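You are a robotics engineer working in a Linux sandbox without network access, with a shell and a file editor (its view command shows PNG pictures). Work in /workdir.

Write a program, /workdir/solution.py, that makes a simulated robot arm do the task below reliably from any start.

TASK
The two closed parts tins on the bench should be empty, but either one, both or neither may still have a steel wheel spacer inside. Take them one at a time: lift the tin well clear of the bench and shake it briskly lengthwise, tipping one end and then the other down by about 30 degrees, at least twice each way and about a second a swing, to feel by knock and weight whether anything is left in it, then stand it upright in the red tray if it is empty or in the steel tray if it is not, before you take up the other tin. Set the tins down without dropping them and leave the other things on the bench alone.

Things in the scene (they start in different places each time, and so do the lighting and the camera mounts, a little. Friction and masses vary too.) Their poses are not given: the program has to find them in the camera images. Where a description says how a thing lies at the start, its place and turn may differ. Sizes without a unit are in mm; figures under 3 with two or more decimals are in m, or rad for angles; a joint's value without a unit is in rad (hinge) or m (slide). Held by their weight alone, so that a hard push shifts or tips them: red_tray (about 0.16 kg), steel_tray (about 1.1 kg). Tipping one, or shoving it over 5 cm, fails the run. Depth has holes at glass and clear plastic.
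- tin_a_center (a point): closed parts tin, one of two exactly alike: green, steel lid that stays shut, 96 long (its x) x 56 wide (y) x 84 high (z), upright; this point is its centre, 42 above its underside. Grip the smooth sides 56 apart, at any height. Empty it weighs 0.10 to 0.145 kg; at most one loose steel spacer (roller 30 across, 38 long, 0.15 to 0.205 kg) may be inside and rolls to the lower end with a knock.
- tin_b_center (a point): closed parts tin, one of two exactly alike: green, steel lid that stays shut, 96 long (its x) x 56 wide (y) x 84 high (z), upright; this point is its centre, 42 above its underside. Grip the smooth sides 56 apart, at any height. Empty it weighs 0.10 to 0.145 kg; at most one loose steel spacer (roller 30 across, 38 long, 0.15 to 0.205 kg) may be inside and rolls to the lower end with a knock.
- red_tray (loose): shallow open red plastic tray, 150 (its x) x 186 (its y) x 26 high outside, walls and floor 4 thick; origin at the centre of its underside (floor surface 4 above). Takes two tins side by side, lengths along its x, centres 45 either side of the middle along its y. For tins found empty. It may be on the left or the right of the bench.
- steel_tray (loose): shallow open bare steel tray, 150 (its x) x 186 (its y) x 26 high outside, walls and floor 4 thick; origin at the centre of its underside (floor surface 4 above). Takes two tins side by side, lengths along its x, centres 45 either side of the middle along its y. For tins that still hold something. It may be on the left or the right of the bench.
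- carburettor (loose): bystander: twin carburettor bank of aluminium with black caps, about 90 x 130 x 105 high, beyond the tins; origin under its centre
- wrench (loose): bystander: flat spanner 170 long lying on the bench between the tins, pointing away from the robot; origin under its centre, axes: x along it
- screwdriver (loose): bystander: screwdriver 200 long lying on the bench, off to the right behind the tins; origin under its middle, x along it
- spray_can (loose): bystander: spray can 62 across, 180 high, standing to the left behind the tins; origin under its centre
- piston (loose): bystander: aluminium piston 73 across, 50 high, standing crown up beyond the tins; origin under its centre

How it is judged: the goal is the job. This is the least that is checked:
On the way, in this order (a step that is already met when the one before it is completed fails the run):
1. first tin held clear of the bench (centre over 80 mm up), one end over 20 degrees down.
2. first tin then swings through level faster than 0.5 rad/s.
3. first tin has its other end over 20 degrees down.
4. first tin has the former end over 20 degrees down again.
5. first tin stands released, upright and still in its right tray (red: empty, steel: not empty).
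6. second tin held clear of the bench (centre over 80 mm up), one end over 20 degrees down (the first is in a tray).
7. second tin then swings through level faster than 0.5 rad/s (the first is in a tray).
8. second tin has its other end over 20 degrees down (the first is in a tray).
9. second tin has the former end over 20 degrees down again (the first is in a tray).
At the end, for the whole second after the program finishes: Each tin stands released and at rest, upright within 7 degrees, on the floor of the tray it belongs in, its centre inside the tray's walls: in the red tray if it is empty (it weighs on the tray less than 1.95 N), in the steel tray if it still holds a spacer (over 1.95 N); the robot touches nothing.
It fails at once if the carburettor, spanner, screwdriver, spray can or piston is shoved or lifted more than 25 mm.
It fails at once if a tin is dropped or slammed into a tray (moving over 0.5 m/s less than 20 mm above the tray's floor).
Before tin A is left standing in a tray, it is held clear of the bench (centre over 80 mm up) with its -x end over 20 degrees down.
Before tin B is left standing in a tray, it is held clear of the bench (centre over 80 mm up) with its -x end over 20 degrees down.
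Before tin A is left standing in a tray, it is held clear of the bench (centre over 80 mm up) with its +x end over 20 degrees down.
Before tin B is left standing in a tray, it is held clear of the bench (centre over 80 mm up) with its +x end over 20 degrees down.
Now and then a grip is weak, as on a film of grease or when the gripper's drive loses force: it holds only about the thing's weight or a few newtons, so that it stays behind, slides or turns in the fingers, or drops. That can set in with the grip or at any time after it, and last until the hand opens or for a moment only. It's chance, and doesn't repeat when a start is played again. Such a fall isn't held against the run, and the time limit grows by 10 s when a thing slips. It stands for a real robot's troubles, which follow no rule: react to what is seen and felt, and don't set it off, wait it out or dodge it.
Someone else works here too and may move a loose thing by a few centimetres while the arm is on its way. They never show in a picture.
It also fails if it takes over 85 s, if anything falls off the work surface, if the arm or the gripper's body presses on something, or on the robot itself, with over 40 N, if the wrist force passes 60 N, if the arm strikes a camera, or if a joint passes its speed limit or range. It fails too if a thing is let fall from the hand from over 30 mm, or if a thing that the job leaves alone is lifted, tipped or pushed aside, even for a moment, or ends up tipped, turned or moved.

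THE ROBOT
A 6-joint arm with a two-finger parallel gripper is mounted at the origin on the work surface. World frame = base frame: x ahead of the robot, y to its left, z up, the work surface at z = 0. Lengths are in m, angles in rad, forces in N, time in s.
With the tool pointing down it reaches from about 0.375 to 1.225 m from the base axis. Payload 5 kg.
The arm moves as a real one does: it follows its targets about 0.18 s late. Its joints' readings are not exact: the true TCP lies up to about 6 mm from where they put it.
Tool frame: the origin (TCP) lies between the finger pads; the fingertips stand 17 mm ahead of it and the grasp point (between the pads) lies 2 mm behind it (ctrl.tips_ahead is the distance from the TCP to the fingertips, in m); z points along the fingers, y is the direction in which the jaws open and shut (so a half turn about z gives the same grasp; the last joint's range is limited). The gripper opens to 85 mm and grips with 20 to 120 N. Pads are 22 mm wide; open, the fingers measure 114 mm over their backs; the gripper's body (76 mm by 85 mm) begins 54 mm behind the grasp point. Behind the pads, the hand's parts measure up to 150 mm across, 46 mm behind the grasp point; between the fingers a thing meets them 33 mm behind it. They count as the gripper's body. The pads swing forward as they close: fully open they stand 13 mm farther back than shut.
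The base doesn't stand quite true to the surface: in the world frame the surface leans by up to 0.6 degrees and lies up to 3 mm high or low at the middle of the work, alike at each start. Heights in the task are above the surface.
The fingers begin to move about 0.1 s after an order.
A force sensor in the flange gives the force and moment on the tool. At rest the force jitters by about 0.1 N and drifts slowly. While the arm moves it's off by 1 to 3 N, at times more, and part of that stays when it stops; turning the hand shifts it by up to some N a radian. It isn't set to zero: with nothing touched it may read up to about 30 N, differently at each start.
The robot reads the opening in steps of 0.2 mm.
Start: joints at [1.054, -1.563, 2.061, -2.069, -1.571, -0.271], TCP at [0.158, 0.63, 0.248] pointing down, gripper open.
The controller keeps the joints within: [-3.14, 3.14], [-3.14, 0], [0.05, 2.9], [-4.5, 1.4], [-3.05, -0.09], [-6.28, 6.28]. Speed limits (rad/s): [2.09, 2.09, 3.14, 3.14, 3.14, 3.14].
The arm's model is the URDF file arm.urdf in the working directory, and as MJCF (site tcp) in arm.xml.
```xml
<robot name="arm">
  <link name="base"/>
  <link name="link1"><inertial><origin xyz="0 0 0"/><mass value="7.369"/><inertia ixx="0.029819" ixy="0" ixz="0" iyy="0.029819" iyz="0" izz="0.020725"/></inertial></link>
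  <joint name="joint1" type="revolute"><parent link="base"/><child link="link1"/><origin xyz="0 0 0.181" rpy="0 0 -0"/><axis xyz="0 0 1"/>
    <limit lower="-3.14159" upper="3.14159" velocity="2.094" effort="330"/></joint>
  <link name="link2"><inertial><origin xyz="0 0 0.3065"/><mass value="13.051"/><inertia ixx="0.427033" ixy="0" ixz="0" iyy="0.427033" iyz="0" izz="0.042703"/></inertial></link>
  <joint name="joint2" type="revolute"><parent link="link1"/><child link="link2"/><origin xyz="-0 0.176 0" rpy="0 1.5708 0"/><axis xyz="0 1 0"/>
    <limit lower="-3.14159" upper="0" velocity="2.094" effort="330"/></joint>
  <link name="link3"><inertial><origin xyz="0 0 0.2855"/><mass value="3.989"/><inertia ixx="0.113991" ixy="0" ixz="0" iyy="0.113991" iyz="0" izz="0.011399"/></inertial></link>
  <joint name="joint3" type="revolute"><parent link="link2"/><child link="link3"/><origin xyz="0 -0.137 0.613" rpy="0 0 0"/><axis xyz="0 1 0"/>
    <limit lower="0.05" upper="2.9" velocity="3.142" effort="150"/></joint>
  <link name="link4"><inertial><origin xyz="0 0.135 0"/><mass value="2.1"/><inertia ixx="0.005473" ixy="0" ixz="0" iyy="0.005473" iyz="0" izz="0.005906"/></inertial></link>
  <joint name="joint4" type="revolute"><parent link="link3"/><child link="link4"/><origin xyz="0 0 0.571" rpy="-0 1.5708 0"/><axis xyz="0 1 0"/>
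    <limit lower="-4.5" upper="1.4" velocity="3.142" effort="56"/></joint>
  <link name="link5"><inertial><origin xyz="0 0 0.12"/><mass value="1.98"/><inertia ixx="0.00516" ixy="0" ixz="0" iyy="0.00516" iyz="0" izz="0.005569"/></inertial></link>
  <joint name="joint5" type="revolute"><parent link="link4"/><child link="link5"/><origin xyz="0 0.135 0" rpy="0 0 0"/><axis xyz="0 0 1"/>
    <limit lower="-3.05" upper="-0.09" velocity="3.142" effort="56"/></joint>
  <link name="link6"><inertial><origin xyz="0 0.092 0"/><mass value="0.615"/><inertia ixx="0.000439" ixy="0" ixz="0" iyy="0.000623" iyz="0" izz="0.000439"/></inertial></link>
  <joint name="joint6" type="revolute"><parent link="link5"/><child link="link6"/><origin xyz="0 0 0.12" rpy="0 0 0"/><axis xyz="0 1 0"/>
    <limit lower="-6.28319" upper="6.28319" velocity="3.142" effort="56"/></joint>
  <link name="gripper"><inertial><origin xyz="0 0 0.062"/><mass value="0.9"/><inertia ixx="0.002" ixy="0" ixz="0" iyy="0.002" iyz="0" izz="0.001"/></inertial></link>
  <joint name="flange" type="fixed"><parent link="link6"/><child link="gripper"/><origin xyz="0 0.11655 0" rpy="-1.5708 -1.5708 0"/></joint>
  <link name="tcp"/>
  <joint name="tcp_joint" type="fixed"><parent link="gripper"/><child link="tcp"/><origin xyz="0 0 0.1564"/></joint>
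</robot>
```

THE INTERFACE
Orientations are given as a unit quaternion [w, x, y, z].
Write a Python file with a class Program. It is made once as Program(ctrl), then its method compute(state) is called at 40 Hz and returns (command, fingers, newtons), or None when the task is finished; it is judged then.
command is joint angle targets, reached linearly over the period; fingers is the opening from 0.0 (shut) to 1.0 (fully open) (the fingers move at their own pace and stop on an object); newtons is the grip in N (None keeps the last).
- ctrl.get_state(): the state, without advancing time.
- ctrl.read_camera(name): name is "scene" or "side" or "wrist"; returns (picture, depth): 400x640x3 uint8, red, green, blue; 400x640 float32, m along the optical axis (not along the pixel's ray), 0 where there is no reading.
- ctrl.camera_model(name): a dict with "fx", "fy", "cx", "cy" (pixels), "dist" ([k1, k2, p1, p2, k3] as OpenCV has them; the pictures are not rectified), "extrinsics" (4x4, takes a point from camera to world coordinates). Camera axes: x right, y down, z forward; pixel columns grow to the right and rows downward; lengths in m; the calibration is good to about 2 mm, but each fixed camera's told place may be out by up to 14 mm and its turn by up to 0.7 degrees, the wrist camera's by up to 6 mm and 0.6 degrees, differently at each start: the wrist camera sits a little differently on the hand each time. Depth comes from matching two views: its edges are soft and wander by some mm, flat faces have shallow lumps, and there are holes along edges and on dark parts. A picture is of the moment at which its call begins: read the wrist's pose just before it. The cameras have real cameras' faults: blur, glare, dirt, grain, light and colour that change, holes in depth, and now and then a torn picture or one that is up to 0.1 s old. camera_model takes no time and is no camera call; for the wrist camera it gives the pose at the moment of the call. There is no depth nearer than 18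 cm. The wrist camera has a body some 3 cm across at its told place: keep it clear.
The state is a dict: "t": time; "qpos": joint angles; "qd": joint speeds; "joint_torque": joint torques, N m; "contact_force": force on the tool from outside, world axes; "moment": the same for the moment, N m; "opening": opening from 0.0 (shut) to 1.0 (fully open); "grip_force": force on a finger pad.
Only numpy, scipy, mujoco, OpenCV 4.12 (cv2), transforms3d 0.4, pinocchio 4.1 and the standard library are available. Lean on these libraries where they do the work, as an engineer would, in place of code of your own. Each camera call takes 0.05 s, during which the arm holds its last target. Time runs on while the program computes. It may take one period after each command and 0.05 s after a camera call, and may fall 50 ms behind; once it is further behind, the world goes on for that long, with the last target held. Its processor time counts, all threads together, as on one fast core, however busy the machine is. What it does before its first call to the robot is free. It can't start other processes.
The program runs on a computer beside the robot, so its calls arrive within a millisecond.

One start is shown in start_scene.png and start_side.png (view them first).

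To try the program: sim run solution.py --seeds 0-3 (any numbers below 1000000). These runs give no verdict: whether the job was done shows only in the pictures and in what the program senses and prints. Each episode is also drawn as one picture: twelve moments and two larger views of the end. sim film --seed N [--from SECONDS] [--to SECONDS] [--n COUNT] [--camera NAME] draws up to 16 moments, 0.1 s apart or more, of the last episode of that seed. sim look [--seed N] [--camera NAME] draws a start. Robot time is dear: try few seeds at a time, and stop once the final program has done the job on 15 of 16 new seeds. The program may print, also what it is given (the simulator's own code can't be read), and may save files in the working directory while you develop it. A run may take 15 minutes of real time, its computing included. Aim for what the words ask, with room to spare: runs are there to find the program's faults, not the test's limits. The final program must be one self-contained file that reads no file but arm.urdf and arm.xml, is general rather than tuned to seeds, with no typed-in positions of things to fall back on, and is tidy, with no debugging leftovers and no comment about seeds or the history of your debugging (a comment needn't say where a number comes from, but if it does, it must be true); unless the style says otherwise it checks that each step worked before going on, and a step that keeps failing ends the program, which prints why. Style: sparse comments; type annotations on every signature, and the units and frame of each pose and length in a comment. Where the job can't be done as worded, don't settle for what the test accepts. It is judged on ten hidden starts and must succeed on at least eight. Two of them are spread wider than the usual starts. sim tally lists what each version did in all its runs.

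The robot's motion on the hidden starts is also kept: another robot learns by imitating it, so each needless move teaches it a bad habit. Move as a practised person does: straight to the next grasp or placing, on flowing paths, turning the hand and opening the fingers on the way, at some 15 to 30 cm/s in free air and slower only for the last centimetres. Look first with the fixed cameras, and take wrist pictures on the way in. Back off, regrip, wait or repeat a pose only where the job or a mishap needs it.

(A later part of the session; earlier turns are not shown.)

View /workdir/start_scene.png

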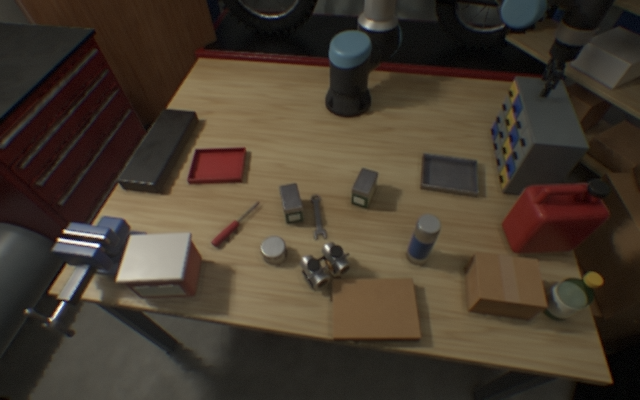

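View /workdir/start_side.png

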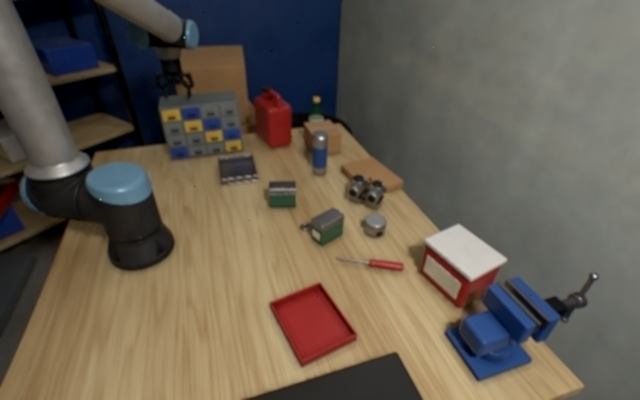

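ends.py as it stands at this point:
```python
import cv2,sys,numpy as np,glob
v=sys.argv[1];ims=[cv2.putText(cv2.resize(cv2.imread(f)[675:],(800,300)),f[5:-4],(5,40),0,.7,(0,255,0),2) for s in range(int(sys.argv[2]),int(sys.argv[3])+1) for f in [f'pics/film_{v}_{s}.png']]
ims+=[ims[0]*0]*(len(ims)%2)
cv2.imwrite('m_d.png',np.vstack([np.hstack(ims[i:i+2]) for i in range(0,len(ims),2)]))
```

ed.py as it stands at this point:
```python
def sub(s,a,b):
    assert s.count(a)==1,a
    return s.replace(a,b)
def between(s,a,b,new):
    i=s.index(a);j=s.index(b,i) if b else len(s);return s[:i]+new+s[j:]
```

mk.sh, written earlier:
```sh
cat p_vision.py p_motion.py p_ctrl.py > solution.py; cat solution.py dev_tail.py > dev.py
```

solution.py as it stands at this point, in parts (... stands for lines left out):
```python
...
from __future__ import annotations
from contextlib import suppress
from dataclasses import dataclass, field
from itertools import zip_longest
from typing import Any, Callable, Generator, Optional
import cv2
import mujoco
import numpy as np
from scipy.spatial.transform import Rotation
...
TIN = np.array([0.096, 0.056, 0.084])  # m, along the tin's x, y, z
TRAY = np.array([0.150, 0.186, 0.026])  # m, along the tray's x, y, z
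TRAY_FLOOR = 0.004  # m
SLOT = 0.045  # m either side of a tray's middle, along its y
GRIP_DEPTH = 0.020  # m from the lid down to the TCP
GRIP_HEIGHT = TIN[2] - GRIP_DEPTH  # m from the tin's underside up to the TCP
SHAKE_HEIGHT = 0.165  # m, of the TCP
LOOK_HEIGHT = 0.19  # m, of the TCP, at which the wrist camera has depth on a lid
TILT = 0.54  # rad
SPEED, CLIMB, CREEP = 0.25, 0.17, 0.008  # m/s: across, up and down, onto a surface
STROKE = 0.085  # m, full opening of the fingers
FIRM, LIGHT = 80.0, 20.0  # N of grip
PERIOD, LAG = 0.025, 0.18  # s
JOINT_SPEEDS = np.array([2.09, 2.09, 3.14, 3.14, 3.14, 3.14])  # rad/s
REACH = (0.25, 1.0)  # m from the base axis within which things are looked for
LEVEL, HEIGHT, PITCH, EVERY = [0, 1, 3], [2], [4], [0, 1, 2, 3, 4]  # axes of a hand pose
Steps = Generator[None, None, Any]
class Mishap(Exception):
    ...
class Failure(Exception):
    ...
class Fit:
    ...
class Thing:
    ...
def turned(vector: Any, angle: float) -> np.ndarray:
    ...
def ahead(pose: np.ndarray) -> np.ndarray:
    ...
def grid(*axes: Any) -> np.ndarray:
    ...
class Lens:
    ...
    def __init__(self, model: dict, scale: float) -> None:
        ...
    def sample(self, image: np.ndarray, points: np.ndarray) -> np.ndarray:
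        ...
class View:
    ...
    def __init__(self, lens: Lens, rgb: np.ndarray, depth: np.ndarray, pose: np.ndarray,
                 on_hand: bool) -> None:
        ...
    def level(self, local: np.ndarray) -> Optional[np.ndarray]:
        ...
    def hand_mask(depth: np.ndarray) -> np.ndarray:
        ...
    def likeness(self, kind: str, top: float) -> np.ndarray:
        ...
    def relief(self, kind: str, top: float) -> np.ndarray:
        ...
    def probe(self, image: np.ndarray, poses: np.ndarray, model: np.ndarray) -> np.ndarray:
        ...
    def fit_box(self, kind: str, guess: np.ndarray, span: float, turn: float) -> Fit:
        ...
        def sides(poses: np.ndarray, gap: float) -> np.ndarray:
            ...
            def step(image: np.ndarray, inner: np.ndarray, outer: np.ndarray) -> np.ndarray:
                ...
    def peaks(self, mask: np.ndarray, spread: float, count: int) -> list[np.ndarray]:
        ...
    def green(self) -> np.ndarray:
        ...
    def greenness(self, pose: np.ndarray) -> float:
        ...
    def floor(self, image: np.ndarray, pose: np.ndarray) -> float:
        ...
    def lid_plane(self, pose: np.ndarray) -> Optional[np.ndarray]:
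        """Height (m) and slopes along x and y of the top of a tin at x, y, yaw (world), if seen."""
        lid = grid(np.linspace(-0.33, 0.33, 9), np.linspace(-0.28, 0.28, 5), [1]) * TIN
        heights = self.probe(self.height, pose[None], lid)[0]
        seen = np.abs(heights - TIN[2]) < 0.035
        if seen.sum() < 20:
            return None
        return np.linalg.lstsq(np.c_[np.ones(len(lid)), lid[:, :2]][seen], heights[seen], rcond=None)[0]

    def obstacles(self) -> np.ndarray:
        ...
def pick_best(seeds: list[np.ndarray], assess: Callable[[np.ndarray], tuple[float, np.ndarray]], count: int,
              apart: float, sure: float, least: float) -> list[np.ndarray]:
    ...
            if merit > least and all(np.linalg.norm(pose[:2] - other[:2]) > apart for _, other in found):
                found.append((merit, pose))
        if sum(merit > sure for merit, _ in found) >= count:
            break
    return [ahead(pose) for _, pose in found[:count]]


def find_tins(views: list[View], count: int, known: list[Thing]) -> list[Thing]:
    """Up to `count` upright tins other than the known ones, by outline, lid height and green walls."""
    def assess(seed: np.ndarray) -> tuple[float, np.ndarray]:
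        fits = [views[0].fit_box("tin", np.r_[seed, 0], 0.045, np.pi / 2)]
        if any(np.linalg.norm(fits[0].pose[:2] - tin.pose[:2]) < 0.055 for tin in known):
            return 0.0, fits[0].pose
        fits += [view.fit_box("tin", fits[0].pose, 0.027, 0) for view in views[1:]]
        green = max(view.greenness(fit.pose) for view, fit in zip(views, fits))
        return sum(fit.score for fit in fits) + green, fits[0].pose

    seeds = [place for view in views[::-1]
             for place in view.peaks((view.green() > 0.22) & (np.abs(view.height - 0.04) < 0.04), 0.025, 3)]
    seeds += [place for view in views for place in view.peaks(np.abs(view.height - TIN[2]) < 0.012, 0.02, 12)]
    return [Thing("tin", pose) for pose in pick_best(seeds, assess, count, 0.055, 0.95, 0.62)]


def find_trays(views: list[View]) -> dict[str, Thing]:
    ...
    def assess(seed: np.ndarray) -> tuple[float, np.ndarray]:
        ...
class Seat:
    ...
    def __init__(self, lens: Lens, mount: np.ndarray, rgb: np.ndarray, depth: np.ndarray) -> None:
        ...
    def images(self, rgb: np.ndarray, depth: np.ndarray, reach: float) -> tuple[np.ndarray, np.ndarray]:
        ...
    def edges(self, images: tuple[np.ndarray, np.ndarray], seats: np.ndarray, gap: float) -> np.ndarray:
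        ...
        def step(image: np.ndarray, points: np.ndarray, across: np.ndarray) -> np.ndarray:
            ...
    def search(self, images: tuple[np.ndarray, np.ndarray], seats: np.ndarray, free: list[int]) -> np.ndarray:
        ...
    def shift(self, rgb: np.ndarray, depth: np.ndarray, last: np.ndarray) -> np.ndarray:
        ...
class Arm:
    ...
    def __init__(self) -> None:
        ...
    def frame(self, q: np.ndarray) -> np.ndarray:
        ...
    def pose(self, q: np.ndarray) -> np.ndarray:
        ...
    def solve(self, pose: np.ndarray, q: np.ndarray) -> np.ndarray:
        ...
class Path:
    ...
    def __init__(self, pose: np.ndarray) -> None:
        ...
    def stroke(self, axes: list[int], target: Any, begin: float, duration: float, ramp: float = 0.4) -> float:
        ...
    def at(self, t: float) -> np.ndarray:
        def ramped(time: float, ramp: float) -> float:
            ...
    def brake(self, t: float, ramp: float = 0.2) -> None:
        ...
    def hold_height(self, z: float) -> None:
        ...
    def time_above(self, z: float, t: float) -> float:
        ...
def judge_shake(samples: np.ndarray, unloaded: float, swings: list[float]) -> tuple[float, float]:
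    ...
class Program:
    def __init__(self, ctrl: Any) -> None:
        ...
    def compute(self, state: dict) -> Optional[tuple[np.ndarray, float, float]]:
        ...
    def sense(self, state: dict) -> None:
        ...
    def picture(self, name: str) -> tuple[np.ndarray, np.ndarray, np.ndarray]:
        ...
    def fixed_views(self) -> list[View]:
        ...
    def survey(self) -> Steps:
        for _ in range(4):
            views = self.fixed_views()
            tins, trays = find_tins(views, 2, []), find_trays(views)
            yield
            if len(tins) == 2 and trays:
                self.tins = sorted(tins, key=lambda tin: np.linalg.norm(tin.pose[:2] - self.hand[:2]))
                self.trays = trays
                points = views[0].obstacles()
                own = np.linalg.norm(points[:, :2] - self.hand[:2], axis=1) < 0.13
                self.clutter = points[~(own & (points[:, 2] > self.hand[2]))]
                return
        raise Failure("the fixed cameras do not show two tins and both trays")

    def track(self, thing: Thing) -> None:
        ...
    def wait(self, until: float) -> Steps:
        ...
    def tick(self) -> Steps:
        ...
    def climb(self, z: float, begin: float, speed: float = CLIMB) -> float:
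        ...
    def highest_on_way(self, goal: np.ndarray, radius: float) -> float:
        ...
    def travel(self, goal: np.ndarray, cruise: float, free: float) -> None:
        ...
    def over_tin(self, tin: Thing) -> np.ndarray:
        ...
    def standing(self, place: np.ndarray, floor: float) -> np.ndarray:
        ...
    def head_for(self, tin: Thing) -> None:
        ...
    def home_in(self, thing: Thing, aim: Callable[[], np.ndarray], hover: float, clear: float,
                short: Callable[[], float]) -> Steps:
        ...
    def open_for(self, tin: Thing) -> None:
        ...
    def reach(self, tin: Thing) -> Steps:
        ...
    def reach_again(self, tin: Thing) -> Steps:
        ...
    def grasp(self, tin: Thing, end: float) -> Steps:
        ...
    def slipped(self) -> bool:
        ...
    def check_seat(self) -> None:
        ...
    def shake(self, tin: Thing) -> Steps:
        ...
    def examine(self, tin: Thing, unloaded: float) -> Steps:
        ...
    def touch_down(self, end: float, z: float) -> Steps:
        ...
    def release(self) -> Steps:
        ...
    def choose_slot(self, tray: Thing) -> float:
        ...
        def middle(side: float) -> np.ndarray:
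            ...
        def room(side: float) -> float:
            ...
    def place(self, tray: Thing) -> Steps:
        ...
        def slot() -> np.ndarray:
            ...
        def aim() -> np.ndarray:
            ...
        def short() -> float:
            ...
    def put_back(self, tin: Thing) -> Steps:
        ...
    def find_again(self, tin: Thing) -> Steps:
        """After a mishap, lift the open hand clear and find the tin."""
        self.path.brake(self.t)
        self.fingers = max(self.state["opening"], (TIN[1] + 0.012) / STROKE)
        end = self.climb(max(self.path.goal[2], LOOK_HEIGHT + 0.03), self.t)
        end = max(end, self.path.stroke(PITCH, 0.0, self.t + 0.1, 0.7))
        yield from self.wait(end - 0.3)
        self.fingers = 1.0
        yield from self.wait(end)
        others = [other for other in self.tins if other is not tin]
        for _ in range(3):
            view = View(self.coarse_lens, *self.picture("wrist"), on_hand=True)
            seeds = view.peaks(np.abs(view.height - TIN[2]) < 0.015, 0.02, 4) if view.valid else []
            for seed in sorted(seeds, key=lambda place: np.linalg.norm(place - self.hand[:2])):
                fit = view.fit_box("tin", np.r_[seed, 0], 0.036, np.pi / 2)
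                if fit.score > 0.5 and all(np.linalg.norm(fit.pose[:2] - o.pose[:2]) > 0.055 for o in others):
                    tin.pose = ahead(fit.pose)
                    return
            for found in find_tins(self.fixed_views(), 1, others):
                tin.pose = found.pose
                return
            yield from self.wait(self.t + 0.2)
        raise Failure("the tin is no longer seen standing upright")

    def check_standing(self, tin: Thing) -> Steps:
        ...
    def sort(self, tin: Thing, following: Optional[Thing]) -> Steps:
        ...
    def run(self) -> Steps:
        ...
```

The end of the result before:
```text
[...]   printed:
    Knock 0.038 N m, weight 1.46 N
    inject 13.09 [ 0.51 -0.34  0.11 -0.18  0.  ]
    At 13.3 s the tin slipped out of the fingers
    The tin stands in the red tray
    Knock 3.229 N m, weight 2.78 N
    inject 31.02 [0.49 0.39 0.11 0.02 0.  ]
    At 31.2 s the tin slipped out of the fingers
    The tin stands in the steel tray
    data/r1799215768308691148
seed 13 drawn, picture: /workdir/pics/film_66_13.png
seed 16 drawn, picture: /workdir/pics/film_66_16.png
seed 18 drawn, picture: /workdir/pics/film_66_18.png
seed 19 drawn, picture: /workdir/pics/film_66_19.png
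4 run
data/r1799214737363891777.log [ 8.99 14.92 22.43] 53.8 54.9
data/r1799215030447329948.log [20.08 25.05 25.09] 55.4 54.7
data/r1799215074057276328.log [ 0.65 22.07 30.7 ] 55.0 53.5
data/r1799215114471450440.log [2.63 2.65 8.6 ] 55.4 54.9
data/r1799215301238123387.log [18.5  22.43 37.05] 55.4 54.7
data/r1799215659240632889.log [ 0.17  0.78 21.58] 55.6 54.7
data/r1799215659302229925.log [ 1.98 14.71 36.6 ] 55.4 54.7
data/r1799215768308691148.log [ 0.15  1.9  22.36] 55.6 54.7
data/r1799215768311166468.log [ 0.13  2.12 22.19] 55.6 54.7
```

```bash
cd /workdir; sim film --seed 16 --from 28.5 --to 32.3 --n 8 --camera wrist;sim film --seed 18 --from 12.4 --to 16 --n 8 --camera wrist; python3 -c "
import cv2,numpy as np
cv2.imwrite('m_h.png',np.vstack([cv2.imread('pics/part_4_16.png'),cv2.imread('pics/part_5_18.png')]))"; python3 ends.py 66 18 19
```

View /workdir/m_h.png

```text
picture: /workdir/pics/part_4_16.png
picture: /workdir/pics/part_5_18.png
```

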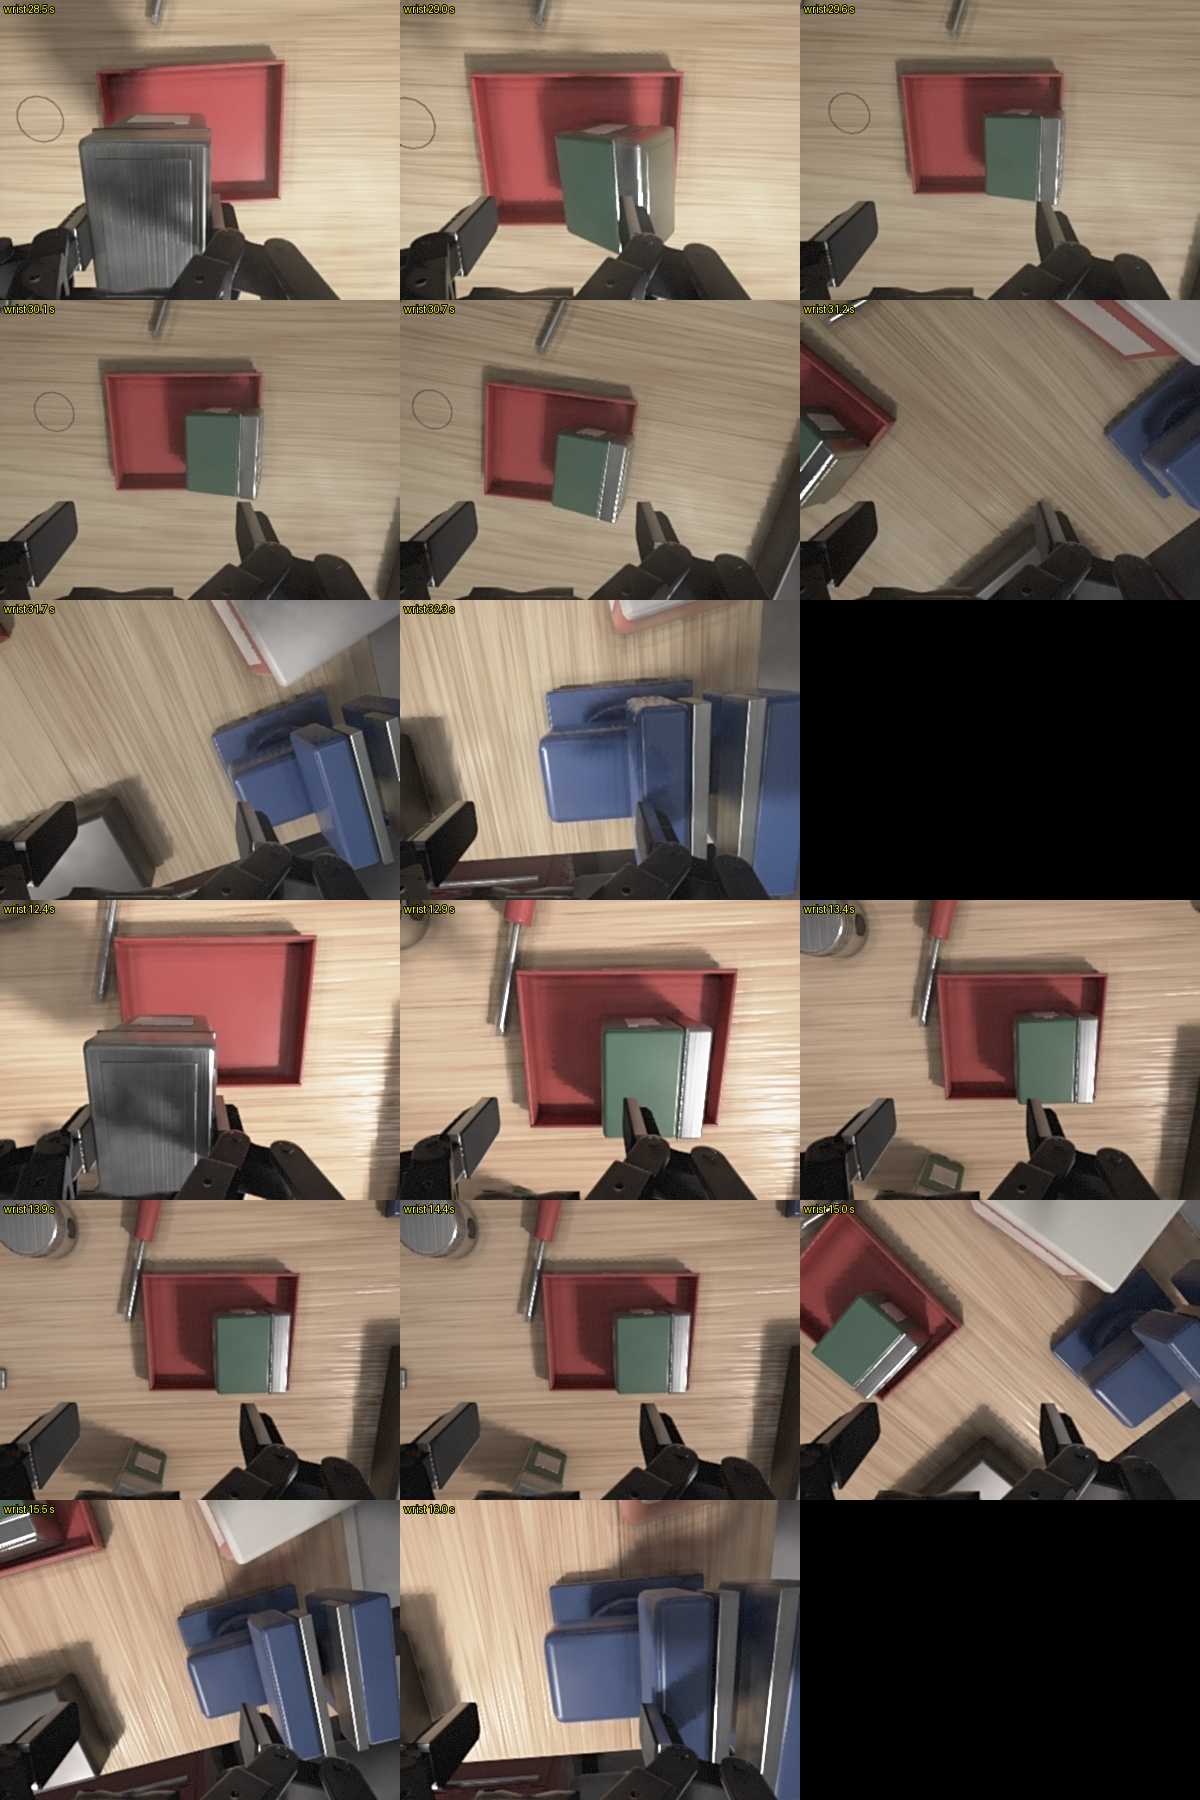

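```bash
cd /workdir; python3 - <<'E'
from ed import *
v=open('p_vision.py').read()
v=sub(v,"count: int, known: list[Thing]) -> list[Thing]:","count: int, known: list[Thing], least: float) -> list[Thing]:")
v=sub(v,"0.055, 0.95, 0.62)","0.055, 0.95, least)")
v=sub(v,'''        return np.linalg.lstsq(np.c_[np.ones(len(lid)), lid[:, :2]][seen], heights[seen], rcond=None)[0]
''','''        design = np.c_[np.ones(len(lid)), lid[:, :2]][seen]
        plane = np.linalg.lstsq(design, heights[seen], rcond=None)[0]
        return plane if np.std(design @ plane - heights[seen]) < 0.004 else None
''').replace("(world), if seen.","(world), if seen flat.")
open('p_vision.py','w').write(v)
s=open('p_ctrl.py').read()
s=sub(s,"find_tins(views, 2, [])","find_tins(views, 2, [], 0.7)")
s=between(s,"                if fit.score > 0.5 and all","        raise Failure(\"the tin is no",'''                apart = all(np.linalg.norm(fit.pose[:2] - other.pose[:2]) > 0.055 for other in others)
                if fit.score > 0.5 and apart and view.lid_plane(fit.pose) is not None:
                    tin.pose = ahead(fit.pose)
                    return
            for found in find_tins(self.fixed_views(), 1, others, 0.8):
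                if np.linalg.norm(found.pose[:2] - self.hand[:2]) < 0.25:
                    tin.pose = found.pose
                    return
            yield from self.wait(self.t + 0.2)
''')
s=sub(s,"the tin is no longer seen standing upright","the tin is not seen upright; on its side it is too wide for the fingers")
open('p_ctrl.py','w').write(s)
E
sh mk.sh; awk 'length>120' solution.py; python3 -m pyflakes solution.py; sed -n '/^def judge_shake/,$p' solution.py
```

```text
def judge_shake(samples: np.ndarray, unloaded: float, swings: list[float]) -> tuple[float, float]:
    """The knock (N m) and the tin's weight (N) felt in a lift and shake.

    samples: rows of time (s), pitch (rad), moment about the jaws' axis (N m), upward force (N).
    unloaded: the upward force before the grip. swings: the times at which each swing ended.
    """
    t, pitch, moment, force = samples.T
    weight = unloaded - np.mean(force[np.abs(pitch) < 0.15])
    spin_up = np.gradient(np.gradient(pitch, t), t)
    tipping = np.cumsum(np.abs(pitch) > 0.05) > 0
    rigid = np.c_[np.ones(len(t)), np.sin(pitch), np.cos(pitch), spin_up]
    rest = np.abs(moment - rigid @ np.linalg.lstsq(rigid[tipping], moment[tipping], rcond=None)[0])
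    peaks = [rest[(t > end - 0.5) & (t < end + 0.5)].max() for end in swings]
    return float(np.median(peaks)), float(weight)


class Program:
    def __init__(self, ctrl: Any) -> None:
        self.ctrl = ctrl
        self.arm = Arm()
        self.lenses = {name: Lens(ctrl.camera_model(name), 1) for name in ("scene", "side", "wrist")}
        self.coarse_lens = Lens(ctrl.camera_model("wrist"), 0.5)
        self.sense(ctrl.get_state())
        self.command = np.array(self.state["qpos"])  # rad
        self.command_time = self.t
        self.path = Path(self.hand)
        self.arrival = self.t  # when the planned travel across the bench ends
        self.fingers, self.grip = 1.0, LIGHT
        self.tins: list[Thing] = []
        self.trays: dict[str, Thing] = {}
        self.filled: dict[str, float] = {}  # per tray, where a tin stands: m along the tray's y
        self.bench_z = 0.0  # m, world, as the wrist camera last saw it
        self.clutter = np.zeros((0, 3))  # m, world
        self.seat: Optional[Seat] = None  # set while a tin is held
        self.shift = np.zeros(4)  # change of seat since the grip
        self.hang = GRIP_HEIGHT  # m from the TCP down to the held tin's underside, as gripped
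        self.steps = self.run()

    def compute(self, state: dict) -> Optional[tuple[np.ndarray, float, float]]:
        self.sense(state)
        try:
            next(self.steps)
        except StopIteration:
            return None
        except Failure as failure:
            print(f"Stopped: {failure}")
            return None
        now = self.ctrl.get_state()["t"]
        move = self.arm.solve(self.path.at(now + PERIOD), self.command) - self.command
        allowed = 0.85 * JOINT_SPEEDS * np.clip(now - self.command_time, PERIOD, 4 * PERIOD)
        self.command = self.command + move / max(1.0, np.max(np.abs(move) / allowed))
        self.command_time = now
        return self.command, self.fingers, self.grip

    def sense(self, state: dict) -> None:
        self.state, self.t = state, state["t"]
        self.hand = self.arm.pose(state["qpos"])
        self.lift = float(state["contact_force"][2])  # N, upward, with the sensor's offset

    # Seeing

    def picture(self, name: str) -> tuple[np.ndarray, np.ndarray, np.ndarray]:
        """Colour, depth (m) and the camera-to-world pose (4x4, m)."""
        pose = np.array(self.ctrl.camera_model(name)["extrinsics"])
        rgb, depth = self.ctrl.read_camera(name)
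        self.t = self.ctrl.get_state()["t"]
        return rgb, depth, pose

    def fixed_views(self) -> list[View]:
        views = [View(self.lenses[name], *self.picture(name), on_hand=False) for name in ("scene", "side")]
        return [view for view in views if view.valid]

    def survey(self) -> Steps:
        for _ in range(4):
            views = self.fixed_views()
            tins, trays = find_tins(views, 2, [], 0.7), find_trays(views)
            yield
            if len(tins) == 2 and trays:
                self.tins = sorted(tins, key=lambda tin: np.linalg.norm(tin.pose[:2] - self.hand[:2]))
                self.trays = trays
                points = views[0].obstacles()
                own = np.linalg.norm(points[:, :2] - self.hand[:2], axis=1) < 0.13
                self.clutter = points[~(own & (points[:, 2] > self.hand[2]))]
                return
        raise Failure("the fixed cameras do not show two tins and both trays")

    def track(self, thing: Thing) -> None:
        """Update a thing's pose, and the seat of a held tin, from a wrist picture."""
        rgb, depth, pose = self.picture("wrist")
        if self.seat:
            self.shift = self.seat.shift(rgb, depth, self.shift)
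        view = View(self.coarse_lens, rgb, depth, pose, on_hand=True)
        if not view.valid:
            return
        fit = view.fit_box(thing.kind, thing.pose, 0.054, 0.35)
        if thing.kind != "tin" and not thing.confirmed and thing.kind not in self.filled:
            crosswise = view.fit_box(thing.kind, fit.pose + [0, 0, np.pi / 2], 0.027, 0.1)
            if crosswise.score > fit.score + 0.1:
                fit = Fit(ahead(crosswise.pose), crosswise.score, crosswise.support)
        if min(fit.score, fit.support) < (0.4 if thing.kind == "tin" else 0.17):
            return
        sighting = np.r_[fit.pose, view.bench_z]
        thing.confirmed = any(np.linalg.norm((sighting - earlier) * [1, 1, 0.05, 1.5]) < 0.005
                              for earlier in thing.sightings[-2:])
        thing.sightings.append(sighting)
        if len(thing.sightings) > 1 and not thing.confirmed:
            return  # a late picture or a thing just moved: the next picture tells which
        thing.pose, thing.base, thing.pitch = fit.pose, view.bench_z, 0.0
        self.bench_z = view.bench_z
        lid = view.lid_plane(fit.pose) if thing.kind == "tin" else None
        if lid is not None and lid[0] > TIN[2] + 0.003:
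            thing.base += lid[0] - TIN[2]
            thing.pitch = -np.arctan(lid[1])

    # Moving

    def wait(self, until: float) -> Steps:
        while self.t < until:
            yield from self.tick()

    def tick(self) -> Steps:
        """Let one period pass; if a held tin is lost, stop before the hand can come down on it."""
        before = self.state["grip_force"]
        yield
        untouched = max(before, self.state["grip_force"]) < 0.05
        if self.seat and (untouched or self.state["opening"] * STROKE < TIN[1] - 0.006):
            self.seat = None
            self.path.brake(self.t)
            self.path.hold_height(self.hand[2])
            raise Mishap("the tin slipped out of the fingers")

    def climb(self, z: float, begin: float, speed: float = CLIMB) -> float:
        """Plan a move up or down to z (m, world); returns when it ends."""
        return self.path.stroke(HEIGHT, z, begin, abs(z - self.path.goal[2]) / speed + 0.35, 0.35)

    def highest_on_way(self, goal: np.ndarray, radius: float) -> float:
        """Height (m) of the tallest thing within `radius` (m) of the way to goal (x, y; world)."""
        start = self.path.goal[:2]
        way = goal - start
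        share = np.clip((self.clutter[:, :2] - start) @ way / max(way @ way, 1e-9), 0, 1)
        near = np.linalg.norm(start + share[:, None] * way - self.clutter[:, :2], axis=1) < radius
        return float(np.sort(np.r_[np.zeros(5), self.clutter[near, 2]])[-5])

    def travel(self, goal: np.ndarray, cruise: float, free: float) -> None:
        """Plan a rise to `cruise` and, once above `free` (m, world), a move over to a hand pose."""
        if cruise > self.path.goal[2]:
            self.climb(cruise, self.t)
        begin = max(self.t, self.path.time_above(free, self.t) - 0.15)
        way = goal - self.path.goal
        duration = max(np.linalg.norm(way[:2]) / SPEED, abs(way[3]) / 1.0, 0.1) + 0.55
        self.arrival = self.path.stroke(LEVEL + PITCH, goal[LEVEL + PITCH], begin, duration, 0.55)

    def over_tin(self, tin: Thing) -> np.ndarray:
        """The hand pose (m, rad; world) that grips a standing tin."""
        return np.array([*tin.pose[:2], tin.base + GRIP_HEIGHT, tin.pose[2], tin.pitch])

    def standing(self, place: np.ndarray, floor: float) -> np.ndarray:
        """The hand pose that stands the held tin at x, y, yaw on a floor at z (m, rad; world)."""
        yaw, pitch = place[2], -self.shift[3]
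        along, up = turned(self.shift[[0, 2]], -pitch)
        return np.array([*(place[:2] - turned([along, 0], yaw)), floor + self.hang - up, yaw, pitch])

    def head_for(self, tin: Thing) -> None:
        """Plan the empty hand's way to above a tin."""
        free = max(self.highest_on_way(tin.pose[:2], 0.09), TIN[2] + 0.01) + 0.02
        self.travel(self.over_tin(tin), max(LOOK_HEIGHT + 0.02, free + 0.02), free)

    def home_in(self, thing: Thing, aim: Callable[[], np.ndarray], hover: float, clear: float,
                short: Callable[[], float]) -> Steps:
        """Come down on a thing as the travel ends, steering by wrist pictures.

        aim gives the final hand pose. Heights are m above that pose: pictures are good down to
        `hover`, nothing can be touched above `clear`, and the descent is planned to `short`.
        Returns the time at which the descent will end, or None if the thing is not seen.
        """
        speed = 0.11 if self.seat else CLIMB
        lead = 0.5 if self.seat else 0.6 + max(0, self.path.goal[2] - 0.25) / speed
        begin = max(self.t, self.arrival - lead)
        end = self.climb(aim()[2] + short(), begin, speed)
        next_look, deadline = self.arrival - 0.6, max(self.t, self.arrival) + 4
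        steered, waiting = self.arrival, False
        thing.sightings, thing.confirmed = [], False
        yield from self.wait(min(begin, next_look))
        while True:
            goal = aim()
            if self.t >= next_look and self.hand[2] > goal[2] + hover - 0.012:
                self.track(thing)
                next_look = self.t + (0.2 if thing.confirmed or len(thing.sightings) < 2 else 0.05)
                goal = aim()
                miss = np.linalg.norm((goal - self.path.goal) * [1, 1, 0, 0.06, 0.06])
                if miss > 0.0025:
                    done = self.path.stroke(LEVEL + PITCH, goal[LEVEL + PITCH], self.t, 0.35 + miss / 0.15)
                    steered = done if miss > 0.007 else steered
                if not waiting:
                    self.path.stroke(HEIGHT, goal[2] + short(), self.t, 0.4)
            sinking = not waiting and self.t > begin + 0.3
            late = not thing.confirmed or steered > self.t + 0.25
            if sinking and late and self.path.at(self.t + 0.2)[2] < goal[2] + clear:
                self.path.brake(self.t)
                duration = 0.6 + np.linalg.norm(goal[:2] - self.path.goal[:2]) / SPEED
                steered = self.path.stroke(EVERY, goal + [0, 0, hover + 0.015, 0, 0], self.t, duration)
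                waiting = True
            elif waiting and thing.confirmed and self.t > steered - 0.2:
                begin, end, waiting = self.t, self.climb(goal[2] + short(), self.t, speed), False
            elif sinking and not late and self.hand[2] < goal[2] + hover - 0.012:
                return end
            if self.t > deadline:
                return None
            yield from self.tick()

    # The job

    def open_for(self, tin: Thing) -> None:
        crowded = any(0 < np.linalg.norm(other.pose[:2] - tin.pose[:2]) < 0.105 for other in self.tins)
        self.fingers, self.grip = 0.87 if crowded else 1.0, LIGHT

    def reach(self, tin: Thing) -> Steps:
        """Go down around the tin that the hand is heading for; returns when the descent will end."""
        self.open_for(tin)
        end = yield from self.home_in(tin, lambda: self.over_tin(tin), 0.095, 0.045, lambda: 0.0)
        if end is None:
            raise Mishap("the wrist camera does not find the tin")
        return end

    def reach_again(self, tin: Thing) -> Steps:
        """Open the hand around a tin just put back and return to the grip; returns when it will be there."""
        self.open_for(tin)
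        yield from self.wait(self.t + 0.1)
        goal = self.over_tin(tin)
        return self.path.stroke(EVERY, goal, self.t, 0.4 + np.linalg.norm(goal[:3] - self.path.goal[:3]) / 0.08)

    def grasp(self, tin: Thing, end: float) -> Steps:
        """Grip the tin once the descent ends at time `end`; returns the upward force (N) read unloaded."""
        readings = []
        while self.t < end + 0.1:
            readings.append(self.lift)
            yield
            if self.lift > np.median(readings) + 8:
                self.path = Path(self.hand + [0, 0, 0.002, 0, 0])
                raise Mishap("a finger met something on the way down")
        self.fingers = (TIN[1] - 0.012) / STROKE
        deadline = self.t + 1.5
        while self.state["grip_force"] < LIGHT / 2 and self.t < deadline:
            if self.state["opening"] * STROKE > TIN[1] + 0.008:
                readings.append(self.lift)
            yield
        if abs(self.state["opening"] * STROKE - TIN[1]) > 0.006 or self.t >= deadline:
            raise Mishap("the fingers did not close firmly on the tin")
        self.fingers, self.grip = 0.0, FIRM
        yield from self.wait(self.t + 0.15)
        self.hang = self.hand[2] - tin.base
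        hand = self.arm.frame(self.state["qpos"])
        hand[:3, :3] = hand[:3, :3] @ self.arm.down
        rgb, depth, camera = self.picture("wrist")
        self.seat = Seat(self.lenses["wrist"], np.linalg.inv(hand) @ camera, rgb, depth)
        self.shift = np.zeros(4)
        return float(np.mean(readings[-20:]))

    def slipped(self) -> bool:
        return bool(np.linalg.norm(self.shift[:3]) > 0.006 or abs(self.shift[3]) > 0.08)

    def check_seat(self) -> None:
        for _ in range(2):
            self.shift = self.seat.shift(*self.picture("wrist")[:2], self.shift)
            if not self.slipped():
                return
        raise Mishap("the tin moved in the fingers")

    def shake(self, tin: Thing) -> Steps:
        """Lift the tin and tip it twice each way; returns samples and swing times for judge_shake."""
        lifted = self.t + 0.2 + LAG
        end = self.climb(tin.base + SHAKE_HEIGHT, self.t) - 0.25
        swings = [end + 0.1]
        for pitch, duration in ((TILT, 0.75), (-TILT, 1.0), (TILT, 1.0), (-TILT, 1.0), (0.0, 0.75)):
            end = self.path.stroke(PITCH, pitch, end, duration, 0.43)
            swings.append(end)
        samples, looks = [], swings[:5]
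        while self.t < end - 0.15:
            yield from self.tick()
            if self.state["grip_force"] < FIRM / 2:
                raise Mishap("the grip lost its force")
            if self.t > lifted:
                jaws = turned([0, 1], self.hand[3])
                samples.append((self.t, self.hand[4], self.state["moment"][:2] @ jaws, self.lift))
            if looks and self.t >= looks[0] - 2 * PERIOD:
                looks.pop(0)
                self.check_seat()
        return np.array(samples), swings[1:5]

    def examine(self, tin: Thing, unloaded: float) -> Steps:
        """Shake the tin, again if knock and weight leave doubt; returns the tray it belongs in."""
        evidence = 0.0
        for _ in range(2):
            samples, swings = yield from self.shake(tin)
            knock, weight = judge_shake(samples, unloaded, swings)
            print(f"Knock {knock:.3f} N m, weight {weight:.2f} N")
            evidence += np.clip(np.log2(knock / 0.09), -2, 2) + np.clip(weight - 1.95, -1, 1)
            if abs(evidence) > 0.6:
                break
        return "steel" if evidence > 0 else "red"

    def touch_down(self, end: float, z: float) -> Steps:
        """Creep on from a descent that ends at time `end` until the tin stands, expected at TCP z (m).

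        In a weak grip the tin may slide up the fingers unfelt, so the creep ends a little below z.
        """
        speed = 1.5 * CREEP if self.slipped() else CREEP
        duration = (self.path.goal[2] - z + 0.008) / speed + 0.25
        end = self.path.stroke(HEIGHT, z - 0.008, max(self.t, end - 0.25), duration, 0.25)
        readings = [self.lift]
        while self.t < end + LAG:
            yield from self.tick()
            readings.append(self.lift)
            rise = np.array(readings[-4:]) - np.median(readings[-24:])
            if rise[-1] > 5 or (rise.min() > 2 and self.hand[2] < z + 0.002):
                break
        self.path = Path(np.r_[self.path.at(self.t)[:2], self.hand[2] + 0.0003, self.path.at(self.t)[3:]])

    def release(self) -> Steps:
        self.seat = None
        self.fingers = (TIN[1] + 0.012) / STROKE
        deadline = self.t + 1.0
        while self.state["opening"] < self.fingers - 0.04 and self.t < deadline:
            yield

    def choose_slot(self, tray: Thing) -> float:
        """Where the tin goes, in m along the tray's y."""
        tall = self.clutter[self.clutter[:, 2] > 0.1, :2]

        def middle(side: float) -> np.ndarray:
            return tray.pose[:2] + turned([0, side], tray.pose[2])

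        def room(side: float) -> float:
            return np.linalg.norm(tall - middle(side), axis=1).min(initial=0.13)

        if tray.kind in self.filled:
            side = -np.sign(self.filled[tray.kind]) * SLOT
            return side if room(side) > 0.095 else 0.87 * side
        if self.filled:
            return 0.0
        return max((SLOT, -SLOT), key=lambda side: 10 * room(side) - np.linalg.norm(middle(side) - self.hand[:2]))

    def place(self, tray: Thing) -> Steps:
        """Carry the held tin to a tray and stand it there; returns its slot and its pose (world)."""
        side = self.choose_slot(tray)

        def slot() -> np.ndarray:
            return tray.pose + [*turned([0, side], tray.pose[2]), 0]

        def aim() -> np.ndarray:
            return self.standing(slot(), tray.base + TRAY_FLOOR)

        def short() -> float:
            doubtful = self.slipped() or self.state["grip_force"] < FIRM / 2
            return 0.010 if doubtful else 0.003

        for _ in range(3):
            tray.base = self.bench_z
            tallest = max(self.highest_on_way(slot()[:2], 0.085), TIN[2] + TRAY_FLOOR)
            free = tray.base + tallest + self.hang + 0.01
            self.travel(aim(), free + 0.012, free)
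            end = yield from self.home_in(tray, aim, 0.06, 0.032, short)
            if end is None:
                print(f"The wrist camera does not find the {tray.kind} tray")
                tray.pose = find_trays(self.fixed_views()).get(tray.kind, tray).pose
                continue
            yield from self.touch_down(end, aim()[2])
            if self.hand[2] < aim()[2] + 0.014:
                yield from self.release()
                return side, slot()
            print("The tin met something above the tray's floor")
        raise Failure(f"the tin cannot be stood in the {tray.kind} tray")

    def put_back(self, tin: Thing) -> Steps:
        """Break off the shake and stand a tin that is not held fast where it was taken from.

        Returns whether it came down as expected, so that it can be gripped again without a look.
        """
        if self.hand[2] < tin.base + self.hang + 0.001:
            self.path = Path(self.hand)
            return True
        self.path.brake(self.t, 0.15)
        goal = self.standing(tin.pose, tin.base)
        duration = 0.4 + abs(goal[4] - self.path.goal[4]) / 1.5
        levelled = self.path.stroke(LEVEL + PITCH, goal[LEVEL + PITCH], self.t, duration)
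        lowered = self.climb(min(goal[2] + 0.045, self.path.goal[2]), self.t)
        yield from self.wait(max(lowered - 0.2, levelled))
        self.shift = self.seat.shift(*self.picture("wrist")[:2], self.shift)
        goal = self.standing(tin.pose, tin.base)
        self.path.stroke(PITCH, goal[4], self.t, 0.5)
        end = self.climb(min(goal[2] + 0.008, self.path.goal[2]), self.t, 0.05)
        yield from self.touch_down(end, goal[2])
        return abs(self.hand[2] - goal[2]) < 0.005 and abs(self.shift[3]) < 0.08 and tin.pitch == 0

    def find_again(self, tin: Thing) -> Steps:
        """After a mishap, lift the open hand clear and find the tin."""
        self.path.brake(self.t)
        self.fingers = max(self.state["opening"], (TIN[1] + 0.012) / STROKE)
        end = self.climb(max(self.path.goal[2], LOOK_HEIGHT + 0.03), self.t)
        end = max(end, self.path.stroke(PITCH, 0.0, self.t + 0.1, 0.7))
        yield from self.wait(end - 0.3)
        self.fingers = 1.0
        yield from self.wait(end)
        others = [other for other in self.tins if other is not tin]
        for _ in range(3):
            view = View(self.coarse_lens, *self.picture("wrist"), on_hand=True)
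            seeds = view.peaks(np.abs(view.height - TIN[2]) < 0.015, 0.02, 4) if view.valid else []
            for seed in sorted(seeds, key=lambda place: np.linalg.norm(place - self.hand[:2])):
                fit = view.fit_box("tin", np.r_[seed, 0], 0.036, np.pi / 2)
                apart = all(np.linalg.norm(fit.pose[:2] - other.pose[:2]) > 0.055 for other in others)
                if fit.score > 0.5 and apart and view.lid_plane(fit.pose) is not None:
                    tin.pose = ahead(fit.pose)
                    return
            for found in find_tins(self.fixed_views(), 1, others, 0.8):
                if np.linalg.norm(found.pose[:2] - self.hand[:2]) < 0.25:
                    tin.pose = found.pose
                    return
            yield from self.wait(self.t + 0.2)
        raise Failure("the tin is not seen upright; on its side it is too wide for the fingers")

    def check_standing(self, tin: Thing) -> Steps:
        """Check, as the hand rises, that the tin felt to touch down has not been left leaning or fallen."""
        against = 0
        for height in (0.155, 0.17, 0.18):
            while self.hand[2] < min(tin.base + height, self.path.goal[2] - 0.003):
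                yield
            view = View(self.coarse_lens, *self.picture("wrist"), on_hand=True)
            lid = view.lid_plane(tin.pose) if view.valid else None
            if lid is not None:
                if abs(lid[0] - TIN[2] - TRAY_FLOOR) < 0.006 and np.hypot(*lid[1:]) < 0.1:
                    return
                against += 1
            yield
        if against >= 2:
            raise Mishap("the tin does not stand level in the tray")

    def sort(self, tin: Thing, following: Optional[Thing]) -> Steps:
        """Take a tin that the hand is heading for to its tray, then head for the following one."""
        kind, at_hand = None, False
        for _ in range(6):
            try:
                end = yield from (self.reach_again(tin) if at_hand else self.reach(tin))
                unloaded = yield from self.grasp(tin, end)
                kind = kind or (yield from self.examine(tin, unloaded))
                side, tin.pose = yield from self.place(self.trays[kind])
                tin.base = self.trays[kind].base + TRAY_FLOOR
                if following:
                    self.head_for(following)
                else:
                    self.climb(LOOK_HEIGHT, self.t)
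                yield from self.check_standing(tin)
                self.filled[kind] = side
                print(f"The tin stands in the {kind} tray")
                return
            except Mishap as mishap:
                print(f"At {self.t:.1f} s {mishap}")
            at_hand = False
            if self.seat:
                with suppress(Mishap):
                    at_hand = yield from self.put_back(tin)
                yield from self.release()
            if not at_hand:
                yield from self.find_again(tin)
                self.head_for(tin)
        raise Failure("six tries at one tin went wrong")

    def run(self) -> Steps:
        yield from self.survey()
        first, second = self.tins
        self.head_for(first)
        yield from self.sort(first, second)
        yield from self.sort(second, None)
        while abs(self.hand[2] - self.path.goal[2]) > 0.002:
            yield
```

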